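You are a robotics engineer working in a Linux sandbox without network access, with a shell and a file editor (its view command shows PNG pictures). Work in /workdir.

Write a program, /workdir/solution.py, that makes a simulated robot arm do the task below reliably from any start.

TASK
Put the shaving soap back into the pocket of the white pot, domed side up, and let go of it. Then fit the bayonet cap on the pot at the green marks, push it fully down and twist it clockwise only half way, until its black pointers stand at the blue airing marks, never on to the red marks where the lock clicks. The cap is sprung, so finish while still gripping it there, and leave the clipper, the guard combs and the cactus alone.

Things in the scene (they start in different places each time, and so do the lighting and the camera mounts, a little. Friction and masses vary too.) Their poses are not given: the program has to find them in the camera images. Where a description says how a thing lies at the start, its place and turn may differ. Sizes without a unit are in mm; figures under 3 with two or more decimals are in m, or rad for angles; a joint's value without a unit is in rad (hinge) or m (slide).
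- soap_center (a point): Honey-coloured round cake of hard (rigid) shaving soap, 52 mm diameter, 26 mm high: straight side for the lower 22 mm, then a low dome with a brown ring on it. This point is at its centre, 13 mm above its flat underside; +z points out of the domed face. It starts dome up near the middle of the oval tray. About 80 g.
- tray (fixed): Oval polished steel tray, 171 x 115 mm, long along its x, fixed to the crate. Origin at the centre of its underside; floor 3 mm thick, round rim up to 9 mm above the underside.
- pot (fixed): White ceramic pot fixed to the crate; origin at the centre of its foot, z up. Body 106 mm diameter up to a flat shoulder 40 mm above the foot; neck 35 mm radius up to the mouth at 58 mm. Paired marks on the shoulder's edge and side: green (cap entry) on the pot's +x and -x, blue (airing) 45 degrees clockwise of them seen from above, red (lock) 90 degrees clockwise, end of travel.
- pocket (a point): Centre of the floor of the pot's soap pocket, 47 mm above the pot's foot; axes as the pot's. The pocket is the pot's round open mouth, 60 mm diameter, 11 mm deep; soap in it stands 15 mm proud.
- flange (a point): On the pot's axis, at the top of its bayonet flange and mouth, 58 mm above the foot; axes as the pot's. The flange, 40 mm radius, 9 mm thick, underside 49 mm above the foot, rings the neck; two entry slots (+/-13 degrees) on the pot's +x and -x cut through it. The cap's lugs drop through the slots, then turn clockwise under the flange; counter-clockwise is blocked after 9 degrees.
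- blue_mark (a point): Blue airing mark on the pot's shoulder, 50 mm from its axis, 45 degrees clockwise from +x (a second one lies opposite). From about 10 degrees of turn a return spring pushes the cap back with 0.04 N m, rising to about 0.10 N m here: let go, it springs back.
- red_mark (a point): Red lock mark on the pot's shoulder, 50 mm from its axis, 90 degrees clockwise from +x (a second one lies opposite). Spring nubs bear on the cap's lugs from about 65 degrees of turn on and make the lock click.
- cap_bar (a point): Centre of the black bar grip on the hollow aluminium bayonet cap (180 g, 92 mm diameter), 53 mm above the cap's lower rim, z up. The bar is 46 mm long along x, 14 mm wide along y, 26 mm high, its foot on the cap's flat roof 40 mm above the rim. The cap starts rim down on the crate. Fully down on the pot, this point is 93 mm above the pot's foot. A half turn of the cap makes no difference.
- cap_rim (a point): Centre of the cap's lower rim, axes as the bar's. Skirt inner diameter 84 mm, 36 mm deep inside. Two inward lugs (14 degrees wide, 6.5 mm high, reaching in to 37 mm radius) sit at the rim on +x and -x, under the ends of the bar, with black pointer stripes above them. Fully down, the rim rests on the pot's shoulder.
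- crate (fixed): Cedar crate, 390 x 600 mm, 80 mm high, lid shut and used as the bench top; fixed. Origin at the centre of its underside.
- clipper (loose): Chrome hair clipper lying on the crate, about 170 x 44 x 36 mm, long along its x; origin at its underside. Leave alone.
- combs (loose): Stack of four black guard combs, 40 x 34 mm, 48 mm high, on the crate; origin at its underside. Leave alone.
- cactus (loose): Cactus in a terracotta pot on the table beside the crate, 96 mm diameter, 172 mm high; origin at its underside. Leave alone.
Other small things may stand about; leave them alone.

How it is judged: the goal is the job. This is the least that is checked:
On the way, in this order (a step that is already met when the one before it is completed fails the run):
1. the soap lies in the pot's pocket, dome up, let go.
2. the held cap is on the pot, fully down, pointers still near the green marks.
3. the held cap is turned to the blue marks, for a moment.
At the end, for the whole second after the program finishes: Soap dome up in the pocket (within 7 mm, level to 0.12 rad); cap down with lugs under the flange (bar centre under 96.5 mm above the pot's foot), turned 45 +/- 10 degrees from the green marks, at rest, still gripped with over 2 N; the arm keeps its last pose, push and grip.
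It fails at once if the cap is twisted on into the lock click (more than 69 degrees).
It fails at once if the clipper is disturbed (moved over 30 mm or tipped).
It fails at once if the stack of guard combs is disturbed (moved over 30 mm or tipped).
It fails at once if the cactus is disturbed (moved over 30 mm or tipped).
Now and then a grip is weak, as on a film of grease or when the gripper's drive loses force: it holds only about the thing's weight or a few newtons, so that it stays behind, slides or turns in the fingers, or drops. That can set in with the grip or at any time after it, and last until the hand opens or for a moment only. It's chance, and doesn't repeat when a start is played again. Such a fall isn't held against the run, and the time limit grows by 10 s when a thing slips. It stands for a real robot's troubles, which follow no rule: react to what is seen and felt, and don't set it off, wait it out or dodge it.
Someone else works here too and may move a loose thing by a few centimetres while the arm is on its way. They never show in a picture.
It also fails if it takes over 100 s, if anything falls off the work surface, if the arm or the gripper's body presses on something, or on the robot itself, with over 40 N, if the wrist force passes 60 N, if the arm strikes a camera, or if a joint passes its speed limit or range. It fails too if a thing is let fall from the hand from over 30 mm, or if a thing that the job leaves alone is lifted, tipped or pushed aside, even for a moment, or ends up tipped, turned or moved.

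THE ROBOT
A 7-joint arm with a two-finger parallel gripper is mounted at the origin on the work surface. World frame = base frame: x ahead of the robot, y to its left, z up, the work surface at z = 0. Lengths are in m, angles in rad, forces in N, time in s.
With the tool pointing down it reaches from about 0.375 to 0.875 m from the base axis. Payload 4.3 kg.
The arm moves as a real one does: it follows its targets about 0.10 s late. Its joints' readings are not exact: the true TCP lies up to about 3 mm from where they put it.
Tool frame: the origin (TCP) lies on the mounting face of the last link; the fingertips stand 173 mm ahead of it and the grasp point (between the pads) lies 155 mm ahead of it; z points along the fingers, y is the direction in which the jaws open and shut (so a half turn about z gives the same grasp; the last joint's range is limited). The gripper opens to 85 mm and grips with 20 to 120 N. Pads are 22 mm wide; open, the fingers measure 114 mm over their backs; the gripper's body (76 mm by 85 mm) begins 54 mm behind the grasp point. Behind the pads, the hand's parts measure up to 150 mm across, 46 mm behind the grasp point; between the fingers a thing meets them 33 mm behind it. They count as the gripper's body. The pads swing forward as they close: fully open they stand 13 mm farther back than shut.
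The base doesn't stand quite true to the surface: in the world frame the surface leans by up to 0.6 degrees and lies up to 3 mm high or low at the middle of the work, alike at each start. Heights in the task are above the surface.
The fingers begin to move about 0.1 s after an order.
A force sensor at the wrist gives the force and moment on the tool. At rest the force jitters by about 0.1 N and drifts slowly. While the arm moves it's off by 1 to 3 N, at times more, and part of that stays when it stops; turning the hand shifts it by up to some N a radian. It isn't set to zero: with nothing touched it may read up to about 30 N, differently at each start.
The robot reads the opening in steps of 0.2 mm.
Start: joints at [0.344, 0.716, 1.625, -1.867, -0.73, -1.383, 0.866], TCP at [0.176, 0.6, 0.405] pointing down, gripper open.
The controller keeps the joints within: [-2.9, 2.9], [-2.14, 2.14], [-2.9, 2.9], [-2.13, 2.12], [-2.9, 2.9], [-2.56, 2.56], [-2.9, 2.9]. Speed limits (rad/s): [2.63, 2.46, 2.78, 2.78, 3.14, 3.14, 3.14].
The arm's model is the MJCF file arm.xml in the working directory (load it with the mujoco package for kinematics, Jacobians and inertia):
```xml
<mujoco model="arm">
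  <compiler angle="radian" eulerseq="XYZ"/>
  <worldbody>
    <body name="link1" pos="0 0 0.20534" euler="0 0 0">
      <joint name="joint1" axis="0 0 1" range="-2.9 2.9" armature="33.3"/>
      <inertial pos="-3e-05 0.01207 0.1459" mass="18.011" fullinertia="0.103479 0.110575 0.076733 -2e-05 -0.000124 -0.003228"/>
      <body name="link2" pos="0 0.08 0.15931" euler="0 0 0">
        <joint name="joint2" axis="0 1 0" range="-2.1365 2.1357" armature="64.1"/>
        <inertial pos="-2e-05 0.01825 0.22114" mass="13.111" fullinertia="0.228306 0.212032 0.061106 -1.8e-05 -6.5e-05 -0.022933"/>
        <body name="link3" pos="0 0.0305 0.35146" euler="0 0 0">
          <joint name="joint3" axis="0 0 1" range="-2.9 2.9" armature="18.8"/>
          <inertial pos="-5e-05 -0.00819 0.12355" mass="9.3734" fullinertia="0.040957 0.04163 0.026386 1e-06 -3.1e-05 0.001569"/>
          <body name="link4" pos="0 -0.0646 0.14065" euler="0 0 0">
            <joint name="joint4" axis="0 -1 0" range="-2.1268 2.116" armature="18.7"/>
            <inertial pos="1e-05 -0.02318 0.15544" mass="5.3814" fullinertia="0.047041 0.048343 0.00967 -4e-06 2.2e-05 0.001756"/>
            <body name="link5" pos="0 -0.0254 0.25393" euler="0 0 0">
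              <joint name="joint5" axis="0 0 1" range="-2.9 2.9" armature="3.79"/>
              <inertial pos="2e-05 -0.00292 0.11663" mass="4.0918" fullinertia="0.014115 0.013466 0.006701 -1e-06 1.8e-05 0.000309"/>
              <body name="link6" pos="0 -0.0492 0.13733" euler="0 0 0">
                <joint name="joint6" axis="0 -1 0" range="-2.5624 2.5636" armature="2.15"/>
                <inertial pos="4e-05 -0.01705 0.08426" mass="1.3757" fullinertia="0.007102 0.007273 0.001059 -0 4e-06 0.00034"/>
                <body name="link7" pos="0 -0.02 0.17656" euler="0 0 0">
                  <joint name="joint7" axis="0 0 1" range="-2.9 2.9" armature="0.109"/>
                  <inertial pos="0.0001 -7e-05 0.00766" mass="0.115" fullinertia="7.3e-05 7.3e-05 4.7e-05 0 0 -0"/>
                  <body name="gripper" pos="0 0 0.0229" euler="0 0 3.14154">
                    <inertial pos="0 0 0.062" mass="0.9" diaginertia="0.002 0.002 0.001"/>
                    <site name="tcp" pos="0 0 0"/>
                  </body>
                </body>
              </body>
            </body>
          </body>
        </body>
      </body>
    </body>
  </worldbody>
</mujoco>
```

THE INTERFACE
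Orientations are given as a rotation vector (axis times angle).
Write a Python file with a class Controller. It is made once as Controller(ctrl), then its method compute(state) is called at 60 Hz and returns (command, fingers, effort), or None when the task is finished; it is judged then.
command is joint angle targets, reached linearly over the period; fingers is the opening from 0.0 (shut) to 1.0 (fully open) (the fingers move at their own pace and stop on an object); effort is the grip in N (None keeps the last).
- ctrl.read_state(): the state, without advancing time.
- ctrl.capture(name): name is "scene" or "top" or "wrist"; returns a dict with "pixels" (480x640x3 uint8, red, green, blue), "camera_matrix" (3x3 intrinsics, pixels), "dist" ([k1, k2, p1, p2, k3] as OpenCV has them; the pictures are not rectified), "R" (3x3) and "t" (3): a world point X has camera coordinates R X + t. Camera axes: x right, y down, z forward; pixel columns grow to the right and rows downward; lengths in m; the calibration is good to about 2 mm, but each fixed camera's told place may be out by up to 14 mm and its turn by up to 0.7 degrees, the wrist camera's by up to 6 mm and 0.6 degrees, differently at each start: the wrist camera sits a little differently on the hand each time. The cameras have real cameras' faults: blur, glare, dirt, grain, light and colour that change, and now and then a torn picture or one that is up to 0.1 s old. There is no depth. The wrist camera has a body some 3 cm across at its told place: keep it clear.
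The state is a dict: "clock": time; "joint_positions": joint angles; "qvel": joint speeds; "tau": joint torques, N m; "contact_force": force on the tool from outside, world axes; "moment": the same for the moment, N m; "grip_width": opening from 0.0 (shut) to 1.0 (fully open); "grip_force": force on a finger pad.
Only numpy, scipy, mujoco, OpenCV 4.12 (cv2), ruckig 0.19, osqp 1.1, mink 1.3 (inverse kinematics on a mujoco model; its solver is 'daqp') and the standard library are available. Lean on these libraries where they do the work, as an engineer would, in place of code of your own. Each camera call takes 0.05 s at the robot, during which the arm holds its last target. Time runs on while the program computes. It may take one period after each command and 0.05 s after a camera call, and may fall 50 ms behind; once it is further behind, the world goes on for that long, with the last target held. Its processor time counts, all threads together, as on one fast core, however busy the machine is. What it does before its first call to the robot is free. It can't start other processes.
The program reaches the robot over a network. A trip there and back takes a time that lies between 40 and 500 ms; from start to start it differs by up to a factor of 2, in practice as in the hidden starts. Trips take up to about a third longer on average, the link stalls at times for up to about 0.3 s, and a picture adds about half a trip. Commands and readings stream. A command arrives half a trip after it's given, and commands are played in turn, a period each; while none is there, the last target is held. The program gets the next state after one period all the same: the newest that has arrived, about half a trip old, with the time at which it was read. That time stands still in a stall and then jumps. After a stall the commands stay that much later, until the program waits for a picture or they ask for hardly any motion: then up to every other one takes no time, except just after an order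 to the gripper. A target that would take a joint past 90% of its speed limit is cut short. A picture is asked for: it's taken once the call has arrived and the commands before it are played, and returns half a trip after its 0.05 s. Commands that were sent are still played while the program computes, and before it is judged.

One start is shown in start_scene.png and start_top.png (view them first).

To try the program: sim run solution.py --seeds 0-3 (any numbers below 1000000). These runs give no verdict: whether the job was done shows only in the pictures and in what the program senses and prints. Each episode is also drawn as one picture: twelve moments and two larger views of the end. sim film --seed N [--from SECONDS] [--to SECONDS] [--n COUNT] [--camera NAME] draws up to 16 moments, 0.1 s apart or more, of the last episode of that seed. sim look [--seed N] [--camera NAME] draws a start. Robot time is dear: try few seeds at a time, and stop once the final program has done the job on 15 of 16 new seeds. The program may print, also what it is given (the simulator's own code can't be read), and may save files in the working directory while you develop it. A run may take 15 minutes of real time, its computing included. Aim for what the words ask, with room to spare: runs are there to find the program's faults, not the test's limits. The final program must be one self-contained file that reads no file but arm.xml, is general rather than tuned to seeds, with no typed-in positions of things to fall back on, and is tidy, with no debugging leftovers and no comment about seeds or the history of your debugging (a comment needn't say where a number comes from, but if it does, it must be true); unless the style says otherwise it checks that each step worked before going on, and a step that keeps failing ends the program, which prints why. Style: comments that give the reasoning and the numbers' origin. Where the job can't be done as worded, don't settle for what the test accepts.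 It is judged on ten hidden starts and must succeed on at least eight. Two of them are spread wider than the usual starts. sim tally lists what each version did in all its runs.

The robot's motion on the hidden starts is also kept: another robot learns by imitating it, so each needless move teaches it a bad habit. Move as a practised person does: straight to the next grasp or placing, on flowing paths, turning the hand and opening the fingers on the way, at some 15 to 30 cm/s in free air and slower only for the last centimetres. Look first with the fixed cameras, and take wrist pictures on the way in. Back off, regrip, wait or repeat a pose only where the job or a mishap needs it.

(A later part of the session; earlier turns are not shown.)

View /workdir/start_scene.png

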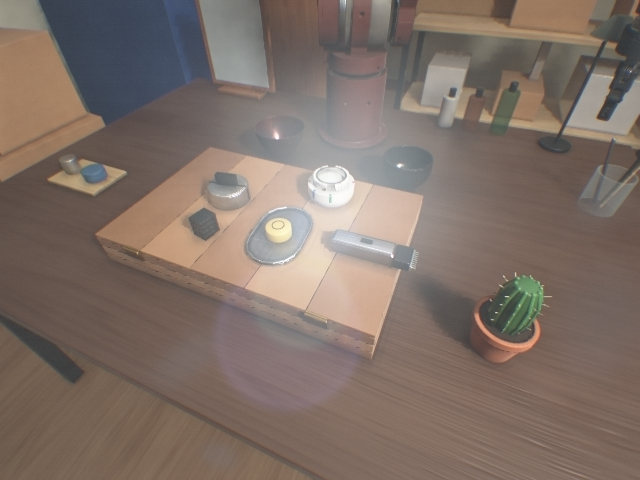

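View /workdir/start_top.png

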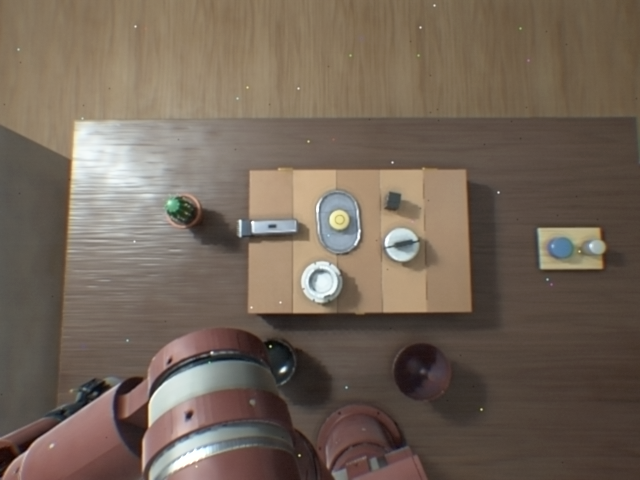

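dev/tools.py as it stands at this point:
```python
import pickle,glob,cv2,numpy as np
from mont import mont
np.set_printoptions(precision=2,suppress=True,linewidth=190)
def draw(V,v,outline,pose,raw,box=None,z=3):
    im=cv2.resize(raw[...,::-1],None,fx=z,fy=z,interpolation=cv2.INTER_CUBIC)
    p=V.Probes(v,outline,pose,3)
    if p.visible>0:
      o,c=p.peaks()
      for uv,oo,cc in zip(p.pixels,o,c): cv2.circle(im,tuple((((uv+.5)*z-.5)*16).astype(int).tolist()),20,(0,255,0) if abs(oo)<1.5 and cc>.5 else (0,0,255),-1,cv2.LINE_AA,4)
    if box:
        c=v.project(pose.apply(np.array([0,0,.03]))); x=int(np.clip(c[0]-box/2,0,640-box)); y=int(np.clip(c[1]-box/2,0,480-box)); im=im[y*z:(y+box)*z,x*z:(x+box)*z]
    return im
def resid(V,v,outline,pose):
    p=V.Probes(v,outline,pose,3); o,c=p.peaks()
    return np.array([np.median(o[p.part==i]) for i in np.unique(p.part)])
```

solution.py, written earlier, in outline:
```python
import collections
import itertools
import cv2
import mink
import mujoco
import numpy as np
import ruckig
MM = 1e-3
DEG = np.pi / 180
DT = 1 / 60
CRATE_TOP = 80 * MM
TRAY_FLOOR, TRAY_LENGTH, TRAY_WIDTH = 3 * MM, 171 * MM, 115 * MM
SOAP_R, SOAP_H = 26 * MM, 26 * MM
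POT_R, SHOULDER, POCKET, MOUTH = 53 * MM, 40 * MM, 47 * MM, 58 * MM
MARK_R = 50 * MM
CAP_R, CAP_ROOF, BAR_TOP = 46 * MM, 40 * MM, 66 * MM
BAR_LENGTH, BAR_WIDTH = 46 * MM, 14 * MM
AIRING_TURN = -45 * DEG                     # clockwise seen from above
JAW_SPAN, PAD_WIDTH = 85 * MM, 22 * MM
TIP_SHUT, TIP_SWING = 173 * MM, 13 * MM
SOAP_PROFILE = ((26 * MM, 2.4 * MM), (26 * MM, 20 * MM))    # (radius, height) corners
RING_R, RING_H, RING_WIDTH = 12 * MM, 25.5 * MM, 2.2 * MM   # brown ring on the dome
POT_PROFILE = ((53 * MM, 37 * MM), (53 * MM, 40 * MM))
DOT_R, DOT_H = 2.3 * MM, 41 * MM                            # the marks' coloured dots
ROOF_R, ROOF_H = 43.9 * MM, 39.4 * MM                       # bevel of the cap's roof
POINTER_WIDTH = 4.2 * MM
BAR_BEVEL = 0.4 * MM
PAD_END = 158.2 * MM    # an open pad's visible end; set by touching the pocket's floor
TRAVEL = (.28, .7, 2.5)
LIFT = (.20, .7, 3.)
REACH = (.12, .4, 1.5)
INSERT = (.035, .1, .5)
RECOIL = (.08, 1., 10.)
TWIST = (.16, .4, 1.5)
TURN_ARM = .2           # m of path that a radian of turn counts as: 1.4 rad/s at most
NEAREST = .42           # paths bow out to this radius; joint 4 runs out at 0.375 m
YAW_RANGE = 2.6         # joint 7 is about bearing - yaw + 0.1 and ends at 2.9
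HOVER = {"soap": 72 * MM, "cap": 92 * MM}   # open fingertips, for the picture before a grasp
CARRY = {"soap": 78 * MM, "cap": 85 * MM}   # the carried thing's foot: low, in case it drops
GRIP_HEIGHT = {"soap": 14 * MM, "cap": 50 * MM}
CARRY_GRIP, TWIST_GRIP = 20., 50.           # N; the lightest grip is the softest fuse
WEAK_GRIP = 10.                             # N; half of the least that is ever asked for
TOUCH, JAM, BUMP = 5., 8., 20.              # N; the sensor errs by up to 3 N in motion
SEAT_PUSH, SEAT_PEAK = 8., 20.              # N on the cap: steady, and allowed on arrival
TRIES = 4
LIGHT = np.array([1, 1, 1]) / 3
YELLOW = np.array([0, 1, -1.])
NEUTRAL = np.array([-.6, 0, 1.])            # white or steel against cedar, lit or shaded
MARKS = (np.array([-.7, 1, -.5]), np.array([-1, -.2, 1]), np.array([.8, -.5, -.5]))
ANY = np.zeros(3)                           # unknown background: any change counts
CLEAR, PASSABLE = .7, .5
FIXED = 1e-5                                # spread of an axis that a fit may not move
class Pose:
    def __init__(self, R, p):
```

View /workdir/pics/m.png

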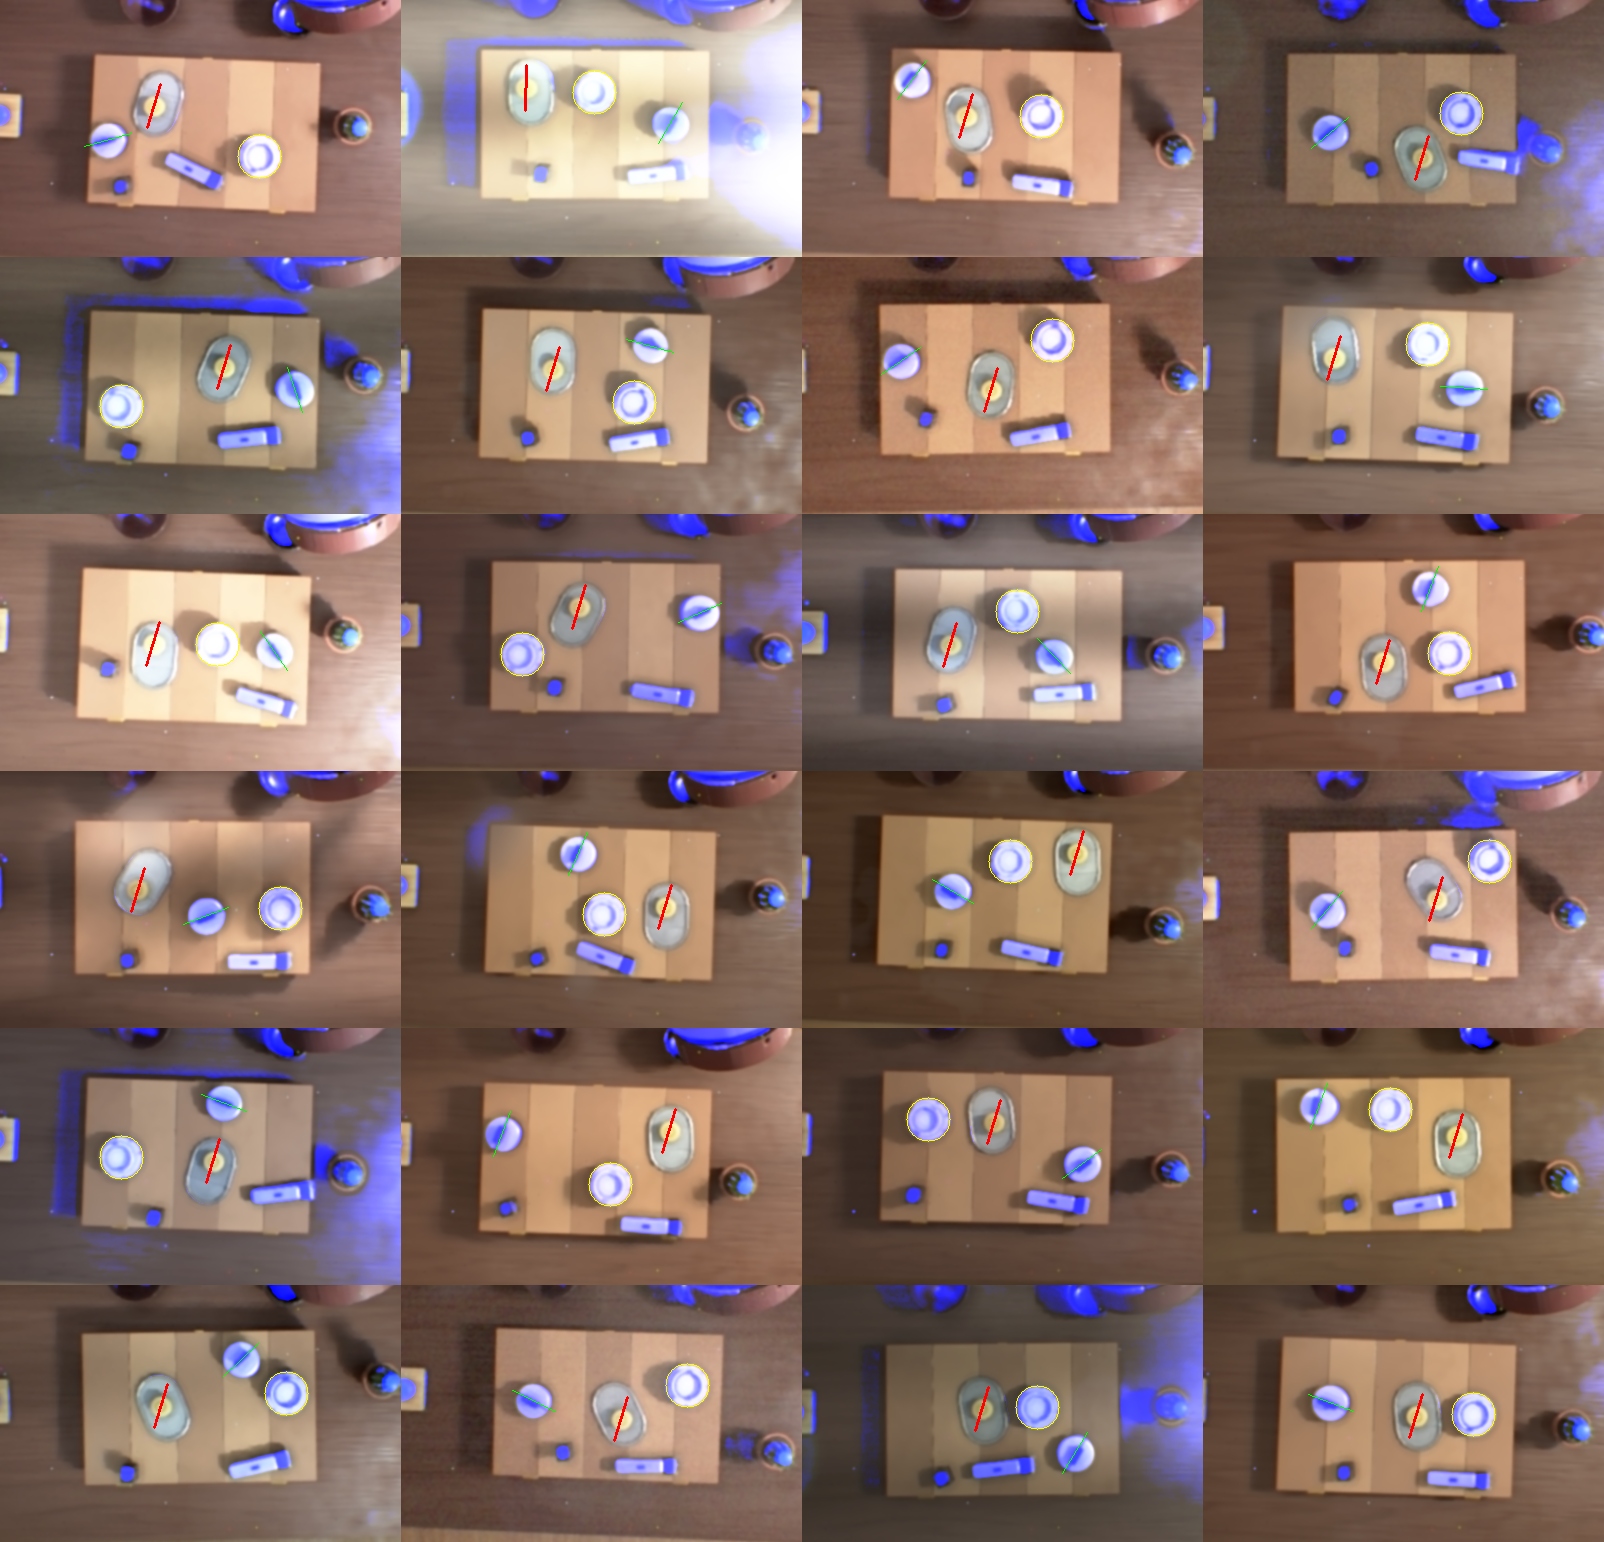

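```bash
cd /workdir; cat > dev/t5.py <<'E'
import sys,time; sys.path.insert(0,'dev'); sys.path.insert(0,'.')
import solution as V; from solution import *; from tools import *
D=pickle.load(open('data/p2_5532.pkl','rb')); S={s['tag']:s for s in D['shots']}
c=Controller.__new__(Controller); c.arm=Arm(); c.mount_errors=[]; c.state=S['start']['state']; c.mount=c.tcp.inverse()@View(S['start']).camera
ims=[]
def show(t,f,H=None): 
    P=f.pose if H is None else FLIP@H.inverse()@f.pose
    print(t,P.p*1e3,'yaw %.1f pitch %.1f'%(P.yaw/DEG,P.pitch/DEG),round(f.support,2),{int(k):round(float(x),1) for k,x in f.parts.items()})
for t in ('start','pot0','pot1','soap0','heldsoap','potsoap','cap0','cap1','heldcap','down','end'):
    c.state=S[t]['state']; v=c.prepare(View(S[t])); t0=time.time()
    if t in('pot0','pot1','potsoap'): f=locate(v,POT,np.r_[.54,.1,.08],.06); show(t,f); pot=f.pose
    if t=='potsoap': show(t,locate(v,SOAP,pot.p+[0,0,POCKET],.03,tilt=4*DEG))
    if t=='soap0': show(t,locate(v,SOAP,np.r_[.54,-.08,.083],.08))
    if t[:3]=='cap': show(t,locate(v,CAP,np.r_[.46,-.22,.08],.08))
    if t in('heldsoap','heldcap','down','end'):
        k=SOAP if t=='heldsoap' else CAP; e=v.hand@Pose(FLIP.R,[0,0,.1812 if k is SOAP else .2192])
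        f=locate_held(v,k,e); show(t,f,v.hand); show(t,f); ol=hanging_cap_outline if k is CAP else k.outline
        show('  loose',fit(v,ol,e,[2*MM,.7*MM,2*MM,FIXED,3*DEG,.5*DEG]),v.hand)
        ims.append(draw(V,v,ol,f.pose,S[t]['pixels'],z=2)[160:860,150:950]); v.block_thing(k,f.pose)
        g=locate(v,POT,np.r_[.54,.11,.08],.06) if k is SOAP else fit(v,pot_outline,pot,[.5*MM,.5*MM,.2*MM,FIXED,FIXED,.4*DEG]); show('  pot',g)
        raw=S[t]['pixels'].copy(); raw[v.blocked>0]//=2
        ims.append(draw(V,v,pot_outline,g.pose,raw,z=2)[160:860,150:950])
    print('    t',round(time.time()-t0,3))
print(np.array(c.mount_errors)*1e3)
mont(ims[::2]+ims[1::2],4,'pics/m.png')
E
python dev/t5.py
```

View /workdir/pics/m.png

```text
    t 0.0
pot0 [537.5   97.22  82.75] yaw 157.4 pitch -0.2 0.96 {0: 0.9, 1: 0.9, 2: 1.0, 3: 1.0, 4: 1.0}
    t 0.054
pot1 [537.75  98.9   82.15] yaw 157.3 pitch -0.1 0.94 {0: 0.9, 1: 1.0, 2: 1.0, 3: 0.9}
    t 0.049
soap0 [543.5  -96.86  85.92] yaw -0.0 pitch 0.0 0.93 {0: 0.9, 1: 1.0, 2: 1.0}
    t 0.035
heldsoap [   0.62    0.06 -180.55] yaw -0.0 pitch 0.0 0.83 {0: 0.9, 1: 0.7, 2: 0.7}
heldsoap [537.62  97.67 162.29] yaw 68.7 pitch 0.0 0.83 {0: 0.9, 1: 0.7, 2: 0.7}
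  loose [   0.53    0.02 -180.5 ] yaw -0.0 pitch 0.6 0.82 {0: 1.0, 1: 0.6, 2: 0.7}
Traceback (most recent call last):
  File "/workdir/dev/t5.py", line 19, in <module>
    ims.append(draw(V,v,ol,f.pose,S[t]['pixels'],z=2)[160:860,150:950]); v.block_thing(k,f.pose)
               ~~~~^^^^^^^^^^^^^^^^^^^^^^^^^^^^^^^^^^
  File "/workdir/dev/tools.py", line 7, in draw
    if p.visible>0:
       ^^^^^^^^^
AttributeError: 'Probes' object has no attribute 'visible'
```

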